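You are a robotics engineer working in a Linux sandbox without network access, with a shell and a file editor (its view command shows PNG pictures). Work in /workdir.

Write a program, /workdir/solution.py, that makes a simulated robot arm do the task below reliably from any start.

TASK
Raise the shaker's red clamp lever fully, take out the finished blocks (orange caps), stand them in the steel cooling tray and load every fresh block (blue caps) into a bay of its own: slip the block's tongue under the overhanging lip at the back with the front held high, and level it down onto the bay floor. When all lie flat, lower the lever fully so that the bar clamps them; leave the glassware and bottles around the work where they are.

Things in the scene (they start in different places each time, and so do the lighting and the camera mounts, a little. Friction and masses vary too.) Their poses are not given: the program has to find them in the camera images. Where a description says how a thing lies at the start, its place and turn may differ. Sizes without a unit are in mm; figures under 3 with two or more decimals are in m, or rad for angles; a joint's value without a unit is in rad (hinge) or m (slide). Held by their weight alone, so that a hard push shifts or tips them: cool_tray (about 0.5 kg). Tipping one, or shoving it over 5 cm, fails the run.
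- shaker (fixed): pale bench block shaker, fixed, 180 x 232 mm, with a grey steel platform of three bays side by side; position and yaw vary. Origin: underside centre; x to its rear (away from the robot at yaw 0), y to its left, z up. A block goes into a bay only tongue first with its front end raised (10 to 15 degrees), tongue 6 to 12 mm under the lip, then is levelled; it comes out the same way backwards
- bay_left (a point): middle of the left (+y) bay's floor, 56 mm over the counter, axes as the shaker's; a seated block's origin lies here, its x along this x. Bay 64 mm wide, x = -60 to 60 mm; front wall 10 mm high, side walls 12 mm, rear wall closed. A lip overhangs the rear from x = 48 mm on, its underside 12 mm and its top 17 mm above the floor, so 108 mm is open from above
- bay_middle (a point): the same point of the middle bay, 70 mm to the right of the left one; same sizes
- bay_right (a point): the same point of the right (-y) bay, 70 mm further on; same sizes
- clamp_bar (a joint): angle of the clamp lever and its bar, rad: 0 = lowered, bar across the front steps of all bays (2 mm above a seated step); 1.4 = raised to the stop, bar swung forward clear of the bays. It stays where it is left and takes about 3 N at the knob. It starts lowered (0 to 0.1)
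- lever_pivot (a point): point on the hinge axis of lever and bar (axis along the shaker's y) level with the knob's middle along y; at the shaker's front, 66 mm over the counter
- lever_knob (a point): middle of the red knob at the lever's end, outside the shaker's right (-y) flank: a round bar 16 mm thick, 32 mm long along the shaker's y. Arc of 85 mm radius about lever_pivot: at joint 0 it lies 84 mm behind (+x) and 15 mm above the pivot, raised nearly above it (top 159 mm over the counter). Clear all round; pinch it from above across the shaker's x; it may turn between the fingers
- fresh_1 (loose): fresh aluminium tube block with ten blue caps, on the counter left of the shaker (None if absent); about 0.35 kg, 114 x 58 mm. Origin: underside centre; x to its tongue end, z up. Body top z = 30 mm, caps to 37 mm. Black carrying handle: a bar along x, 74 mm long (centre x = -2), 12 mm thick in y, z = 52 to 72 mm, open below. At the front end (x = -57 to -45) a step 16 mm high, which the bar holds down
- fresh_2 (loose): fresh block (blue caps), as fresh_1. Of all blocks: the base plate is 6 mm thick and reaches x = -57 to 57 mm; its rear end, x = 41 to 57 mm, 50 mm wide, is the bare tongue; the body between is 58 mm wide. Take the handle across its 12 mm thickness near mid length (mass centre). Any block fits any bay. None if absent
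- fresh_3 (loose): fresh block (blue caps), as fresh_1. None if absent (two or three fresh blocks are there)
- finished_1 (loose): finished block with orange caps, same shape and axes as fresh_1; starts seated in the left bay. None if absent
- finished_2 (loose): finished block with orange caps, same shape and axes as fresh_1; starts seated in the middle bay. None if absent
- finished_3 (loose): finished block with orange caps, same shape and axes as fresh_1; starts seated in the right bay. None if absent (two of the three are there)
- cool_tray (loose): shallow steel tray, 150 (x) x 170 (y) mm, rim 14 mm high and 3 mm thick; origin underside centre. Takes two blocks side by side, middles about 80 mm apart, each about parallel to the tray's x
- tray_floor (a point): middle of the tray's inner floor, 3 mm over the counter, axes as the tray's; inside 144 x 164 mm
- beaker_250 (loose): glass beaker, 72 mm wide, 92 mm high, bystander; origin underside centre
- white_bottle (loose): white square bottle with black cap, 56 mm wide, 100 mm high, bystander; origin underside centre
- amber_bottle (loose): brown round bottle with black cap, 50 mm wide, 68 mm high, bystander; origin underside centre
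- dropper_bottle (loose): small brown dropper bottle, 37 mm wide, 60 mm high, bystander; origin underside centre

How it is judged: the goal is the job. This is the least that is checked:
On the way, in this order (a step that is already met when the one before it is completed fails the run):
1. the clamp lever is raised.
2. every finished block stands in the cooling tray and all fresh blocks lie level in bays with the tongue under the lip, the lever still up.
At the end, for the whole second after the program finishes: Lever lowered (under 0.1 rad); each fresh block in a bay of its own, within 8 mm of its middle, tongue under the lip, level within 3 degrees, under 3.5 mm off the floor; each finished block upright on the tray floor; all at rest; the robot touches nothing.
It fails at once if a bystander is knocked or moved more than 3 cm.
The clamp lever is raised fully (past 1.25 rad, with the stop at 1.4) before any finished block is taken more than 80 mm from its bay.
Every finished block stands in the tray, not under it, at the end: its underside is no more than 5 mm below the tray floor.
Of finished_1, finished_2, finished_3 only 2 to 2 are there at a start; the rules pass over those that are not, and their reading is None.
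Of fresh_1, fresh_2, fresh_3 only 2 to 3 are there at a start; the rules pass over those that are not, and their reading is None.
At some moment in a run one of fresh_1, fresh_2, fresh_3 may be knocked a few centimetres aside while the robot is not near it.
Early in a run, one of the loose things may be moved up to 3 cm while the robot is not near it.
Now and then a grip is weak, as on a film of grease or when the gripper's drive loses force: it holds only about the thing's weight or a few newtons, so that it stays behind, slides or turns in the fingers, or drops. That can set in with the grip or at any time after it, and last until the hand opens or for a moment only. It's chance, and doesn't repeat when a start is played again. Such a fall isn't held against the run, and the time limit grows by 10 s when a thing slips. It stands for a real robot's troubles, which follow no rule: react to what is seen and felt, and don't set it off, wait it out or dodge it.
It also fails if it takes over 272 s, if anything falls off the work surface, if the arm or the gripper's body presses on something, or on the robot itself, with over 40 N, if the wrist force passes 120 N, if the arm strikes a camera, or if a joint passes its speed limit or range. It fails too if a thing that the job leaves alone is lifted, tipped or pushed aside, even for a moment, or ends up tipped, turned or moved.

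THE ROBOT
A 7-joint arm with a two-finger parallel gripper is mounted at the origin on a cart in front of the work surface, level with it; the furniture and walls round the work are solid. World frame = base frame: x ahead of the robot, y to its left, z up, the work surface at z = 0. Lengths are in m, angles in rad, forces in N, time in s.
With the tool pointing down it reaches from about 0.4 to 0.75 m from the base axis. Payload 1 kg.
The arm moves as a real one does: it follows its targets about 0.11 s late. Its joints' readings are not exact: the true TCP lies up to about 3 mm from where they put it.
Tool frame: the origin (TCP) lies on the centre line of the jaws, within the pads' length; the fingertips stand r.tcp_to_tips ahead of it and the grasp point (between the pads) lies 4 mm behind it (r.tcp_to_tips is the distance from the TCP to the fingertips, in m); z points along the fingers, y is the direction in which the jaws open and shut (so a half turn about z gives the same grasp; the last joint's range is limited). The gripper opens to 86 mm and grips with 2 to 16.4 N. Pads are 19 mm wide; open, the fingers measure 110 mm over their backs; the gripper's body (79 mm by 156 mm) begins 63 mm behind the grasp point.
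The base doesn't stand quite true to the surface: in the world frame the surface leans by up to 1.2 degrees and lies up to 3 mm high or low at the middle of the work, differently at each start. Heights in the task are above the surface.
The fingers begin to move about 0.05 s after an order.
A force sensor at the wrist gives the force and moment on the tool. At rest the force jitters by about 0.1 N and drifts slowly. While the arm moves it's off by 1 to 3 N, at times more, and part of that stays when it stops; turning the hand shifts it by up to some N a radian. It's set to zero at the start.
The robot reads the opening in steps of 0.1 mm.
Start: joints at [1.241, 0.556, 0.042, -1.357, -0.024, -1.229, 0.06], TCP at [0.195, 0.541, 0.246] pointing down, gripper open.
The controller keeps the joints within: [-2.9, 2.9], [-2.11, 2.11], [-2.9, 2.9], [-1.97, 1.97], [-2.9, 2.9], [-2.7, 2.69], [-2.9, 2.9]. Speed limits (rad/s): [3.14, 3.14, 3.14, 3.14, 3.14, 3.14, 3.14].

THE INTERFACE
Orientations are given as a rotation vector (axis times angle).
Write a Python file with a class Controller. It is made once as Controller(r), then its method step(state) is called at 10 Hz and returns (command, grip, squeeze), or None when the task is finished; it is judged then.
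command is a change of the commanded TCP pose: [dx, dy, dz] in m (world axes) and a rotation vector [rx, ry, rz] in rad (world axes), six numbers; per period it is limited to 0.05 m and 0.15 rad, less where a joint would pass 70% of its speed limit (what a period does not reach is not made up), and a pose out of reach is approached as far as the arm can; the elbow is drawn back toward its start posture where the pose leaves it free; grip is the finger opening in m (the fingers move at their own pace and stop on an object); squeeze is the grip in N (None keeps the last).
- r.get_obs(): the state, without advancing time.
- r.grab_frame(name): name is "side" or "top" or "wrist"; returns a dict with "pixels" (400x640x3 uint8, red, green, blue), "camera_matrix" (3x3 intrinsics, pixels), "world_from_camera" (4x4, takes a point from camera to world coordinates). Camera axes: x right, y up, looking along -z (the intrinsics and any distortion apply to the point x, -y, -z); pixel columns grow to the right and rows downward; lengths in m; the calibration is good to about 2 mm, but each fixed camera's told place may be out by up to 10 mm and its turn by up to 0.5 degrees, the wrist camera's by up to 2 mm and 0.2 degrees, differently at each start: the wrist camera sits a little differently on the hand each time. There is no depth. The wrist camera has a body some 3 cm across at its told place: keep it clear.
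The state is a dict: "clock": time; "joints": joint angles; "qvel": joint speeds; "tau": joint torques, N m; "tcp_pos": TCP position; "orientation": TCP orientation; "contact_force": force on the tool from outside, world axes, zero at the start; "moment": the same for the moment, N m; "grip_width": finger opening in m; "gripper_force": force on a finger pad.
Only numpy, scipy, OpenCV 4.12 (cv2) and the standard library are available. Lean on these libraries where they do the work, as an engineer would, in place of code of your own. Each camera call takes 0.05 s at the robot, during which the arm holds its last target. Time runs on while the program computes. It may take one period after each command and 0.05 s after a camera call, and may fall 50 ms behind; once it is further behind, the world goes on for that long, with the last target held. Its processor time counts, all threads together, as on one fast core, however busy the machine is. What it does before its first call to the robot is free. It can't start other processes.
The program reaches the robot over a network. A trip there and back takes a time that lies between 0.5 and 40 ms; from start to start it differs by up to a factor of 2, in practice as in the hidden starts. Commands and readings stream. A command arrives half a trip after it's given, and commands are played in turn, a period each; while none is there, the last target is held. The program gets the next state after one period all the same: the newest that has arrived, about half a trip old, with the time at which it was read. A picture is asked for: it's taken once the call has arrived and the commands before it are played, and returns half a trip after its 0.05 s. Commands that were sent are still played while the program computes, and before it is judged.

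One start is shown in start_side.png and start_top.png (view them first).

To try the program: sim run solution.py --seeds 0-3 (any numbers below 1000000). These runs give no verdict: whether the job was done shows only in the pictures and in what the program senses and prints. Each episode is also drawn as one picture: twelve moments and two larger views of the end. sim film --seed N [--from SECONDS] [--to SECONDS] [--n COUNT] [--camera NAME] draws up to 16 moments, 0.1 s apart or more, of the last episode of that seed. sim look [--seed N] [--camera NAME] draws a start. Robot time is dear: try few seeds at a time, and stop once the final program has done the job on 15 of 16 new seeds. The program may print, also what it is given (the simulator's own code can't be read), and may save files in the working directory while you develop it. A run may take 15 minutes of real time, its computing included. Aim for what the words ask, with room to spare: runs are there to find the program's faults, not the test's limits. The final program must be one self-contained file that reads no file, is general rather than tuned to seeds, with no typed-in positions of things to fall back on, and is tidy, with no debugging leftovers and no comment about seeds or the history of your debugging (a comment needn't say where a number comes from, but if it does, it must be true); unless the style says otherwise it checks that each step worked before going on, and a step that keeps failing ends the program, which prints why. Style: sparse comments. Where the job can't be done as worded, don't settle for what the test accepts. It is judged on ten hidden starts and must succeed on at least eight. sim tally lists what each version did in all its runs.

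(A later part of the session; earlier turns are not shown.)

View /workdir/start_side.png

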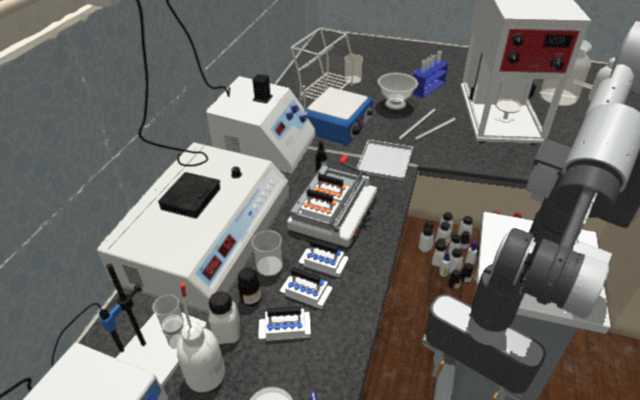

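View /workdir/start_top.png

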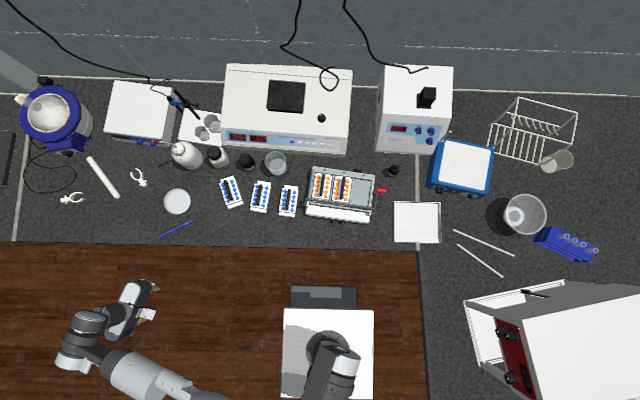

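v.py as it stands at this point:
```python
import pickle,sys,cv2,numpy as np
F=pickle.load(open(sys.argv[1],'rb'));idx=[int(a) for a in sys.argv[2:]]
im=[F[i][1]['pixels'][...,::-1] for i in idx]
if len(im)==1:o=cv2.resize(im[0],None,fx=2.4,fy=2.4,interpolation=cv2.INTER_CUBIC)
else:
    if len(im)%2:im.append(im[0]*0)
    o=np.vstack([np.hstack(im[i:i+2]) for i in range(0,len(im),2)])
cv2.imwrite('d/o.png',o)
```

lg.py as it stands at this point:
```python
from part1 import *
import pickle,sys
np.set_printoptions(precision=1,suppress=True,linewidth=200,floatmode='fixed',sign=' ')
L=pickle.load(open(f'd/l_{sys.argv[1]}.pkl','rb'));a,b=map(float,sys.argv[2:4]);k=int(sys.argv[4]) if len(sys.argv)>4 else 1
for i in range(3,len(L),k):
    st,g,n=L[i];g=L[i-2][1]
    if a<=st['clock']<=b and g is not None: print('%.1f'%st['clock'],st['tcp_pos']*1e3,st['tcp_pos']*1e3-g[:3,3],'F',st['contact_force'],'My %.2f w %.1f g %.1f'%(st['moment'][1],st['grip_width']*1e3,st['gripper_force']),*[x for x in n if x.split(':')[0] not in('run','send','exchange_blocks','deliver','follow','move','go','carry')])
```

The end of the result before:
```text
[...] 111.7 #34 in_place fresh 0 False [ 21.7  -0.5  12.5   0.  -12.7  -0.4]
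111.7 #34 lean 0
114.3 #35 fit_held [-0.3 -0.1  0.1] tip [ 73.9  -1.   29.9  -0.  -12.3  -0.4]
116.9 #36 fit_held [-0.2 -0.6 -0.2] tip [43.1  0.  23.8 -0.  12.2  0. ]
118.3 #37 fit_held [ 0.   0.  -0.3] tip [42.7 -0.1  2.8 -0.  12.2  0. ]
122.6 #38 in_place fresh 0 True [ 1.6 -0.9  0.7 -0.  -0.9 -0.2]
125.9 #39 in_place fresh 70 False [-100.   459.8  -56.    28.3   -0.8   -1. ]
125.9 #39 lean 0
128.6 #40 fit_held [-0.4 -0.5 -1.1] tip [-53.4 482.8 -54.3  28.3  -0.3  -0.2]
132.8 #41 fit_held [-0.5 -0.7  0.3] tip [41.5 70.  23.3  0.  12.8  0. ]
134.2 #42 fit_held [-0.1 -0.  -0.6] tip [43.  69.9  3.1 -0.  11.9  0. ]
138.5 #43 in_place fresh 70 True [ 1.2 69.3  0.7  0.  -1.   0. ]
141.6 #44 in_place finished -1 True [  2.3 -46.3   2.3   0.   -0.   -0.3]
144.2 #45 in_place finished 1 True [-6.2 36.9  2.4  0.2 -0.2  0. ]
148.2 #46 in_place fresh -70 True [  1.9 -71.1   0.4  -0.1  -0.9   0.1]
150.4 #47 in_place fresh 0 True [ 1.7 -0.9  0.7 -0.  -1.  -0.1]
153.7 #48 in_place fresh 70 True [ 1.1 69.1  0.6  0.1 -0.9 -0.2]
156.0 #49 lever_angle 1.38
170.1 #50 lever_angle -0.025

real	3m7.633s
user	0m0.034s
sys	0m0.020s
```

```bash
cd /workdir; python3 v.py d/r_4.pkl 23 24 26 29 30 31 33 34; cp d/o.png d/o1.png; python3 v.py d/r_3.pkl 14 16; python3 lg.py 1 10.6 23 3|cut -c1-140; echo; python3 lg.py 1 93 99 2|cut -c1-140; echo; python3 lg.py 4 93.5 100 1|cut -c1-120
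```

View /workdir/d/o1.png

View /workdir/d/o.png

```text
10.9 [508.1 -65.0 205.2] [-0.8 -0.8  0.2] F [ 2.0  1.1 -0.1] My -0.00 w 37.9 g 0.0 set_lever:12 travel:5
11.2 [511.2 -70.3 205.3] [-1.7  3.6  2.4] F [ 1.9  1.0  0.7] My 0.01 w 37.9 g 0.0 set_lever:12 travel:5
11.6 [518.0 -86.7 201.8] [-2.2  4.8  2.3] F [ 2.7  1.7  0.2] My 0.01 w 37.9 g 0.0 set_lever:12 travel:5
11.8 [ 526.9 -107.8  197.2] [-2.3  5.5  2.1] F [ 1.8  0.7 -0.4] My 0.01 w 37.9 g 0.0 set_lever:12 travel:5
12.2 [ 536.0 -129.6  192.4] [-2.2  5.4  1.7] F [ 2.9 -0.1 -0.4] My 0.01 w 37.9 g 0.0 set_lever:12 travel:5
12.4 [ 543.7 -148.1  188.3] [-1.8  4.6  1.2] F [ 2.6 -0.3  0.2] My 0.01 w 37.9 g 0.0 set_lever:12 travel:5
12.8 [ 547.9 -160.0  186.1] [-1.5  2.3  0.9] F [ 2.9 -1.0 -0.5] My 0.02 w 37.9 g 0.0 set_lever:12 travel:6
13.1 [ 552.9 -164.1  179.5] [ 3.2 -1.1  7.8] F [ 3.6 -1.5  1.6] My -0.04 w 37.9 g 0.0 set_lever:12 travel:6
13.3 [ 550.2 -163.6  137.4] [ 0.4 -0.6  6.3] F [ 2.9 -1.1  0.1] My 0.01 w 37.9 g 0.0 set_lever:12 travel:6
13.7 [ 549.6 -163.9  117.7] [-0.2 -0.9 -0.1] F [ 2.8 -1.3  0.3] My 0.01 w 37.9 g 0.0 set_lever:12 travel:7 settle:5 wait:2
13.9 [ 548.7 -163.6  114.2] [-1.1 -0.6 -2.5] F [ 2.7 -1.1 -0.1] My 0.03 w 37.9 g 0.0 set_lever:14
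14.2 [ 550.5 -164.0  109.1] [ 0.7 -1.0  5.4] F [ 3.0 -1.5  0.1] My 0.01 w 37.9 g 0.0 set_lever:14
14.6 [ 549.8 -163.8   89.9] [ 0.0 -0.7  3.5] F [ 3.0 -1.4  0.6] My 0.01 w 37.9 g 0.0 set_lever:14
14.8 [ 549.4 -163.7   78.3] [-0.4 -0.7  0.6] F [ 2.9 -1.0 -0.2] My 0.00 w 37.9 g 0.0 set_lever:15 pinch:1 wait:2
15.2 [ 549.1 -163.7   76.3] [-0.7 -0.7 -1.4] F [ 2.9 -1.2 -0.1] My 0.01 w 25.3 g 0.0 set_lever:15 pinch:2 fingers:5 wait:2
15.4 [ 549.5 -163.7   75.7] [-0.2 -0.7 -2.0] F [ 4.2 -1.6 -0.4] My -0.20 w 15.6 g 16.4 set_lever:16
15.8 [ 549.0 -163.7   78.4] [-0.2 -0.7 -2.5] F [ 5.0 -2.0 -5.9] My -0.45 w 15.6 g 16.4 set_lever:16
16.1 [ 546.4 -163.4   87.5] [-0.4 -0.7 -2.0] F [ 3.7 -2.0 -6.2] My -0.31 w 15.6 g 16.4 set_lever:16
16.4 [ 541.7 -162.9   99.3] [-0.5 -0.8 -2.4] F [ 2.9 -1.8 -7.2] My -0.14 w 15.6 g 16.4 set_lever:16
16.6 [ 533.9 -162.0  113.0] [-0.4 -0.8 -2.8] F [ 1.4 -2.4 -8.0] My 0.08 w 15.6 g 16.4 set_lever:16
16.9 [ 522.8 -160.6  126.5] [-0.3 -0.8 -3.1] F [ -0.3  -2.0 -11.2] My 0.35 w 15.6 g 16.4 set_lever:16
17.2 [ 509.2 -158.9  137.9] [-0.1 -0.7 -3.3] F [ -0.9  -4.9 -16.3] My 0.63 w 15.6 g 16.4 set_lever:16
17.6 [ 494.2 -157.1  146.4] [-0.1 -0.6 -3.3] F [  0.1  -5.2 -19.0] My 0.41 w 15.6 g 16.4 set_lever:16
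17.9 [ 480.1 -155.3  151.3] [ 0.3 -0.6 -3.4] F [  1.7  -6.2 -24.4] My 0.10 w 15.6 g 16.4 set_lever:18 wait:2
18.1 [ 477.8 -155.1  151.9] [-2.0 -0.3 -2.8] F [  2.6  -6.1 -24.7] My 0.03 w 15.6 g 16.4 set_lever:19
18.4 [ 473.5 -154.5  152.7] [ 0.4 -0.5 -3.1] F [  3.5  -7.5 -26.2] My -0.11 w 15.6 g 16.4 set_lever:19
18.8 [ 466.5 -153.5  153.8] [ 0.2 -0.4 -3.2] F [  4.7  -7.0 -13.2] My -0.40 w 15.9 g 4.5 set_lever:22 let_go:1 fingers:2 wait:2
19.1 [ 469.5 -153.5  161.3] [ 3.2 -0.4  4.3] F [ 3.6 -0.9  0.3] My -0.00 w 37.8 g 0.0 set_lever:22 let_go:1 fingers:5 wait:2
19.4 [ 467.0 -154.1  160.9] [ 0.8 -1.0  0.2] F [ 3.3 -1.8  0.2] My 0.00 w 37.9 g 0.0 set_lever:22 let_go:2
19.6 [ 465.2 -153.0  186.6] [-1.1  0.1 -7.4] F [ 2.8 -1.5  0.0] My 0.00 w 37.9 g 0.0 set_lever:22 let_go:2
19.9 [ 465.1 -155.3  207.0] [-1.2 -2.1  0.0] F [ 3.2 -1.2  0.4] My 0.02 w 37.9 g 0.0 set_lever:5 read_lever:2 travel:5
20.2 [ 468.7 -150.7  207.6] [-0.1 -3.0  0.7] F [ 3.0 -1.0 -0.1] My 0.00 w 37.9 g 0.0 set_lever:5 read_lever:2 travel:5
20.6 [ 476.4 -138.5  208.7] [ 1.1 -4.7  2.1] F [ 3.3 -0.0  0.1] My 0.01 w 37.9 g 0.0 set_lever:5 read_lever:2 travel:5
20.9 [ 485.2 -120.3  208.3] [ 1.0 -5.3  2.1] F [ 2.9 -0.3 -0.0] My 0.01 w 37.9 g 0.0 set_lever:5 read_lever:2 travel:5
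21.1 [ 494.8 -100.4  207.9] [ 1.2 -5.3  2.1] F [ 2.3 -0.1  0.1] My 0.01 w 37.9 g 0.0 set_lever:5 read_lever:2 travel:5
21.4 [503.0 -82.2 207.6] [ 1.1 -4.7  2.2] F [ 1.9 -0.6 -0.1] My 0.00 w 37.9 g 0.0 set_lever:5 read_lever:2 travel:5
21.8 [506.6 -72.2 207.5] [-0.8 -6.2  2.4] F [ 2.2  0.7 -0.4] My 0.01 w 37.9 g 0.0 set_lever:5 read_lever:2 travel:5
22.1 [509.6 -63.9 207.9] [ 1.0 -0.4  2.8] F [ 1.9  1.2 -0.1] My -0.01 w 37.9 g 0.0 set_lever:5 read_lever:2 travel:7 settle:2 wait:2
22.4 [508.5 -64.1 205.5] [-0.0 -0.6  0.4] F [ 1.7  0.8 -0.1] My 0.01 w 37.9 g 0.0 set_lever:5 read_lever:2 travel:7 settle:10 wait:2
22.6 [508.3 -63.3 204.2] [-0.2  0.2 -0.9] F [ 1.8  0.8 -0.2] My 0.00 w 37.9 g 0.0 set_lever:5 read_lever:2 travel:7 settle:5 wait:2

93.2 [ 467.0 -153.5  163.0] [ 0.1  0.0  3.4] F [ 3.0 -1.5  0.0] My 0.01 w 37.9 g 0.0 set_lever:14
93.3 [ 466.8 -153.5  156.8] [-0.1  0.1  1.4] F [ 2.5 -1.1 -0.0] My 0.02 w 37.9 g 0.0 set_lever:15 pinch:1 wait:2
93.5 [ 466.7 -153.5  155.3] [-0.2  0.1 -0.1] F [ 2.8 -1.0 -0.3] My 0.02 w 37.8 g 0.0 set_lever:15 pinch:2 fingers:2 wait:2
93.8 [ 466.6 -153.5  154.3] [-0.3  0.1 -1.1] F [ 2.6 -0.9  2.1] My -0.01 w 15.6 g 16.4 set_lever:15 pinch:2 fingers:5 wait:2
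94.0 [ 466.6 -153.4  154.4] [-0.3  0.1 -1.0] F [ 3.3 -1.4 -1.6] My -0.09 w 15.6 g 16.4 set_lever:16
94.2 [ 466.7 -153.4  154.4] [-1.6  0.3 -0.8] F [ 3.0 -1.7 -3.9] My -0.04 w 15.6 g 16.4 set_lever:16
94.3 [ 466.8 -153.4  154.4] [-5.3  0.7 -0.3] F [ 0.8 -1.8 -3.2] My 0.36 w 15.6 g 16.4 set_lever:16
94.5 [ 470.7 -153.9  154.6] [-7.3  0.9  1.0] F [-2.1 -1.7 -6.3] My 1.10 w 15.6 g 16.4 set_lever:16
94.8 [ 479.7 -155.1  154.5] [-5.9  0.7  3.0] F [-2.8 -1.3 -1.1] My 1.21 w 15.6 g 16.4 set_lever:16
95.0 [ 490.2 -156.4  153.1] [-4.2  0.4  5.0] F [-2.4 -0.8  3.4] My 1.14 w 15.6 g 16.4 set_lever:16
95.2 [ 503.7 -158.0  149.2] [-0.1 -0.1  6.0] F [ 0.2 -0.4  6.9] My 0.68 w 15.2 g 16.7 set_lever:16
95.3 [ 515.0 -159.4  143.8] [ 1.7 -0.4  7.0] F [ 1.5 -0.9  6.2] My 0.33 w 14.7 g 16.7 set_lever:16
95.5 [ 525.5 -160.6  136.3] [ 3.2 -0.6  7.4] F [ 2.8 -0.9  6.4] My 0.07 w 13.6 g 16.1 set_lever:16
95.8 [ 534.3 -161.6  127.3] [ 4.0 -0.7  7.5] F [ 4.1 -1.4  4.5] My -0.10 w 12.5 g 15.1 set_lever:16
96.0 [ 541.6 -162.4  116.6] [ 4.6 -0.8  6.5] F [ 5.4 -1.6  4.9] My -0.57 w 11.0 g 13.8 set_lever:16
96.2 [ 547.1 -163.0  105.9] [ 4.9 -0.7  5.6] F [ 8.2 -2.0  5.1] My -1.05 w 4.0 g 3.8 set_lever:22 let_go:1 fingers:2 wait:2
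96.3 [ 544.3 -162.4   96.4] [ 0.1  0.1  0.8] F [ 1.9 -1.9  1.5] My 0.14 w 13.3 g 0.7 set_lever:22 let_go:1 fingers:5 wait:2
96.5 [ 544.5 -161.6   95.4] [ 0.3  0.9 -0.2] F [ 3.0 -0.8  0.1] My -0.02 w 37.1 g 0.0 set_lever:22 let_go:1 fingers:5 wait:2
96.8 [ 543.7 -162.2   94.7] [-0.4  0.3 -0.9] F [ 2.6 -0.8  0.2] My 0.02 w 37.9 g 0.0 set_lever:22 let_go:2
97.0 [ 543.6 -162.2   95.0] [-0.6  0.3 -4.2] F [ 3.2 -1.2  0.2] My -0.03 w 37.9 g 0.0 set_lever:22 let_go:2
97.2 [ 540.9 -161.7  112.9] [-3.3  0.8 -7.6] F [ 3.8 -1.5  0.3] My 0.02 w 37.9 g 0.0 set_lever:22 let_go:2
97.3 [ 543.9 -162.4  138.4] [-0.3  0.1 -3.5] F [ 2.8 -1.1  0.4] My 0.02 w 37.9 g 0.0 set_lever:5 read_lever:2 travel:4
97.5 [ 543.7 -162.2  147.6] [-0.5  0.3 -0.9] F [ 3.0 -1.1 -0.2] My 0.02 w 37.9 g 0.0 set_lever:5 read_lever:2 travel:4
97.8 [ 543.8 -162.3  161.3] [-0.4  0.1 -4.0] F [ 3.0 -1.5  0.6] My 0.01 w 37.9 g 0.0 set_lever:5 read_lever:2 travel:4
98.0 [ 544.5 -162.5  179.9] [ 0.3 -0.1 -2.1] F [ 2.9 -1.3 -0.1] My 0.02 w 37.9 g 0.0 set_lever:5 read_lever:2 travel:5
98.2 [ 544.2 -162.1  186.0] [ 0.3 -0.4  0.9] F [ 2.9 -1.3  0.2] My 0.04 w 37.9 g 0.0 set_lever:5 read_lever:2 travel:5
98.3 [ 544.1 -158.4  188.4] [ 2.1 -1.9  2.2] F [ 2.5 -0.9  1.2] My 0.03 w 37.9 g 0.0 set_lever:5 read_lever:2 travel:5
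98.5 [ 541.0 -150.0  190.0] [ 2.5 -2.9  2.0] F [ 3.7 -1.6  0.4] My 0.01 w 37.9 g 0.0 set_lever:5 read_lever:2 travel:5
98.8 [ 536.6 -138.3  192.4] [ 2.8 -3.6  2.0] F [ 2.8 -1.0 -0.6] My 0.02 w 37.9 g 0.0 set_lever:5 read_lever:2 travel:5
99.0 [ 531.6 -124.6  195.3] [ 2.9 -4.1  2.1] F [ 3.2 -0.8  0.2] My 0.02 w 37.9 g 0.0 set_lever:5 read_lever:2 travel:5

93.6 [ 534.3    0.6  173.3] [-1.1  7.0  3.0] F [-2.4  1.4 -3.7] My -0.03 w 11.9 g 16.4 load:2
93.7 [534.3 -15.1 173.5] [-2.3  4.8  3.3] F [-1.7  0.7 -3.5] My 0.06 w 11.9 g 16.4 load:2
93.8 [536.4 -25.9 174.9] [-0.9  2.6  4.7] F [-1.9  1.1 -2.1] My -0.01 w 11.9 g 16.4 load:3
93.9 [537.2 -30.4 173.7] [-0.3  1.1  3.6] F [-1.2  1.0 -2.8] My -0.04 w 11.9 g 16.4 load:3
94.0 [537.0 -31.4 171.9] [-0.8  0.2  3.3] F [-1.0  1.2 -2.2] My -0.06 w 11.9 g 16.4 load:3
94.1 [537.4 -33.5 169.1] [-0.9 -1.8  4.2] F [-1.5  1.1 -1.3] My -0.05 w 11.9 g 16.4 load:3
94.2 [538.1 -33.2 163.7] [-0.8 -1.3  4.1] F [-1.7  1.6 -2.9] My -0.09 w 11.9 g 16.4 load:3
94.3 [539.3 -32.0 157.6] [-0.4 -0.0  3.7] F [-0.5  0.8 -2.6] My -0.16 w 11.9 g 16.4 load:3
94.4 [540.2 -32.7 151.7] [-0.2 -0.6  3.1] F [-0.8  0.6 -2.8] My -0.20 w 11.9 g 16.4 load:3
94.5 [540.9 -32.9 146.7] [-0.0 -0.7  1.9] F [-0.8  0.6 -2.3] My -0.24 w 11.9 g 16.4 load:4 settle:2 wait:2
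94.6 [540.9 -33.0 143.8] [-0.2 -0.8  0.4] F [-0.5  1.1 -2.5] My -0.26 w 11.9 g 16.4 load:4 settle:2 wait:2
94.7 [541.1 -32.7 143.9] [-0.0 -0.5  0.5] F [-0.7  1.1 -2.3] My -0.30 w 11.9 g 16.4 load:4 settle:5 wait:2
94.8 [541.3 -32.3 144.3] [ 0.2 -0.0  1.0] F [-0.7  1.1 -2.4] My -0.30 w 11.9 g 16.4 load:5 check_hold:2 wait:2
94.9 [540.9 -32.2 144.1] [-0.2  0.1  0.8] F [-1.0  1.1 -2.4] My -0.26 w 11.9 g 16.4 load:5 check_hold:2 wait:2
95.0 [541.3 -32.3 144.2] [ 0.1 -0.1  0.9] F [-0.6  0.9 -2.1] My -0.30 w 11.9 g 16.4 load:6
95.2 [541.2 -32.3 144.2] [ 0.1 -0.1  0.8] F [-0.4  0.9 -2.3] My -0.33 w 11.9 g 16.4 load:6
95.2 [540.2 -32.1 145.3] [-0.9  0.1  2.4] F [-1.3  1.0 -2.5] My -0.24 w 11.9 g 16.4 load:6
95.3 [541.6 -32.2 145.2] [ 0.5  0.1  3.2] F [-0.3  1.9 -2.0] My -0.34 w 11.9 g 16.4 load:6
95.5 [541.1 -32.3 142.9] [ 0.1 -0.1  1.9] F [-0.5  1.0 -2.2] My -0.31 w 11.9 g 16.4 load:7
95.5 [541.1 -32.6 141.6] [ 0.2 -0.3  1.0] F [-0.9  0.7 -2.4] My -0.35 w 11.9 g 16.4 load:7
95.7 [541.1 -32.5 141.1] [ 0.1 -0.3  1.1] F [-0.7  0.8 -2.4] My -0.37 w 11.9 g 16.4 load:7
95.8 [541.1 -32.3 140.7] [ 0.2 -0.0  2.3] F [-0.4  0.9 -2.7] My -0.39 w 11.9 g 16.4 load:7
95.8 [541.3 -32.3 139.3] [ 0.4 -0.0  3.3] F [-0.8  0.7 -2.5] My -0.32 w 11.9 g 16.4 load:7
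96.0 [543.1 -32.4 136.9] [ 2.1 -0.1  3.8] F [-0.3  1.2 -2.6] My -0.37 w 11.9 g 16.4 load:7
96.0 [542.3 -32.4 134.9] [ 1.4 -0.2  4.7] F [-1.6  1.5  3.2] My -0.03 w 11.9 g 16.4 load:7
96.2 [542.3 -32.7 131.9] [ 1.4 -0.4  4.6] F [-1.0  1.4  2.6] My -0.12 w 11.9 g 16.4 load:7
96.2 [541.2 -32.8 127.9] [ 0.3 -0.5  3.0] F [-1.6  1.0  2.7] My -0.11 w 11.9 g 16.4 load:7
96.3 [540.7 -32.6 125.7] [-0.1 -0.3  2.5] F [-1.6  1.2  3.3] My 0.01 w 11.9 g 16.4 load:8 check_hold:2 wait:2
96.5 [540.7 -32.5 124.7] [-0.2 -0.2  2.1] F [-1.7  1.2  3.6] My 0.04 w 11.9 g 16.4 load:8 check_hold:2 wait:2
96.5 [540.5 -32.5 124.3] [-0.4 -0.2  1.6] F [-2.0  1.2  3.9] My 0.09 w 11.9 g 16.4 load:11
96.7 [540.5 -32.5 124.2] [-0.4 -0.2  1.6] F [-2.5  1.1  4.7] My 0.18 w 11.9 g 16.4 load:11
96.8 [540.6 -32.5 124.2] [-0.8 -0.1  1.6] F [-2.6  1.2  4.5] My 0.19 w 11.9 g 16.4 load:11
96.9 [540.3 -32.4 122.8] [-2.2  0.2  0.2] F [-2.3  1.4  4.3] My 0.15 w 11.9 g 16.4 load:11
97.0 [540.4 -32.4 122.2] [-4.0  0.4 -0.5] F [-3.7  1.3  4.8] My 0.46 w 11.9 g 16.4 load:11
97.1 [545.0 -32.9 122.4] [-1.5  0.2 -0.3] F [-1.3  0.6  2.7] My -0.03 w 11.9 g 16.4 load:11
97.2 [547.0 -33.1 122.7] [-1.7  0.3  0.0] F [-2.1  1.2  2.3] My 0.10 w 11.9 g 16.4 load:11
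97.3 [549.6 -33.4 122.9] [-1.2  0.2  0.3] F [-2.1  0.9  1.7] My 0.04 w 11.9 g 16.4 load:11
97.4 [551.6 -33.7 123.1] [-1.0  0.1  0.5] F [-2.1  0.7  1.8] My 0.05 w 11.9 g 16.4 load:11
97.5 [553.1 -34.0 123.3] [-0.7  0.1  0.7] F [-1.8  0.9  1.5] My 0.04 w 11.9 g 16.4 load:12
97.6 [553.9 -34.1 123.4] [-0.3  0.0  0.8] F [-1.8  0.8  1.6] My 0.04 w 11.9 g 16.4 load:12
97.7 [554.0 -34.1 123.3] [-0.1 -0.0  0.9] F [-2.1  1.0  1.7] My 0.06 w 11.9 g 16.4 load:12
97.8 [554.8 -34.2 123.1] [ 1.2 -0.2  1.2] F [-3.1  1.5  9.6] My 0.62 w 11.9 g 16.4 let_go:1 fingers:2 wait:2
97.9 [554.2 -33.9 121.2] [ 1.4  0.0  0.2] F [-3.3  0.4  1.8] My 0.02 w 12.6 g 0.0 let_go:1 fingers:2 wait:2
98.0 [553.9 -33.3 118.8] [ 1.1  0.6 -2.2] F [-1.7  1.8 -0.1] My -0.07 w 25.9 g 0.0 let_go:1 fingers:5 wait:2
98.1 [553.9 -35.1 120.0] [ 1.1 -1.2 -1.0] F [-0.5  0.7  0.6] My -0.16 w 36.4 g 0.0 let_go:1 fingers:5 wait:2
98.2 [553.5 -35.3 121.0] [ 0.7 -1.4 -0.0] F [-0.4  1.1  0.4] My -0.17 w 37.8 g 0.0 let_go:1 fingers:5 wait:2
98.3 [553.3 -34.5 121.6] [ 0.5 -0.6  0.5] F [-0.3  1.0  0.2] My -0.17 w 37.9 g 0.0 let_go:2
98.4 [553.1 -34.2 121.9] [ 0.3 -0.3  0.9] F [-0.6  0.9  0.3] My -0.15 w 37.9 g 0.0 let_go:2
98.5 [552.3 -34.1 123.2] [-1.5 -0.1 -1.4] F [-0.2  1.1  0.5] My -0.20 w 37.9 g 0.0 let_go:2
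98.6 [551.9 -34.4 129.3] [-4.3 -0.1 -4.3] F [-0.5  1.3 -0.7] My -0.17 w 37.9 g 0.0 let_go:2
98.7 [556.2 -35.0 141.4] [-3.1 -0.4 -3.7] F [-0.9  1.2  1.4] My -0.16 w 37.9 g 0.0 let_go:2
98.8 [560.6 -33.4 153.5] [-2.0  1.5 -3.3] F [-0.9  0.9  0.6] My -0.17 w 37.9 g 0.0 let_go:2
98.9 [563.7 -33.5 163.5] [-1.2  1.7 -2.2] F [-1.2  1.3  0.9] My -0.16 w 37.9 g 0.0 inspect:5 travel:6
99.0 [565.5 -34.8 169.2] [-0.4  0.5 -0.1] F [-0.7  0.7  0.8] My -0.16 w 37.9 g 0.0 inspect:5 travel:6
99.1 [565.3 -34.9 171.6] [ 1.4  0.1  0.5] F [-0.1  0.6 -0.1] My -0.19 w 37.9 g 0.0 inspect:5 travel:6
99.2 [562.5 -34.5 176.0] [ 3.7 -0.2  0.2] F [-0.1  1.9 -0.3] My -0.16 w 37.9 g 0.0 inspect:5 travel:6
99.3 [555.7 -34.6 181.4] [ 3.6 -1.2 -0.4] F [-1.0  0.9 -0.5] My -0.13 w 37.9 g 0.0 inspect:5 travel:6
99.4 [549.4 -34.1 188.3] [ 4.0 -1.7  0.5] F [-1.0  0.6  0.7] My -0.13 w 37.9 g 0.0 inspect:5 travel:6
99.5 [543.9 -33.0 194.1] [ 3.5 -1.2  1.5] F [-0.2  1.0  0.4] My -0.13 w 37.9 g 0.0 inspect:5 travel:7 settle:2 wait:2
99.6 [540.2 -32.6 196.9] [ 2.0 -1.1  2.5] F [-0.7  1.0  0.9] My -0.12 w 37.9 g 0.0 inspect:5 travel:7 settle:2 wait:2
99.7 [538.8 -32.1 196.5] [ 0.6 -0.6  2.1] F [-0.6  1.0  0.6] My -0.12 w 37.9 g 0.0 inspect:5 travel:7 settle:5 wait:2
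99.8 [538.3 -31.8 196.0] [ 0.1 -0.3  1.6] F [-0.9  1.2  0.4] My -0.11 w 37.9 g 0.0 inspect:5 travel:7 settle:9
99.9 [538.5 -31.7 196.1] [ 0.2 -0.2  1.7] F [-0.8  0.8  0.4] My -0.11 w 37.9 g 0.0 inspect:5 travel:7 settle:10 wait:2
```

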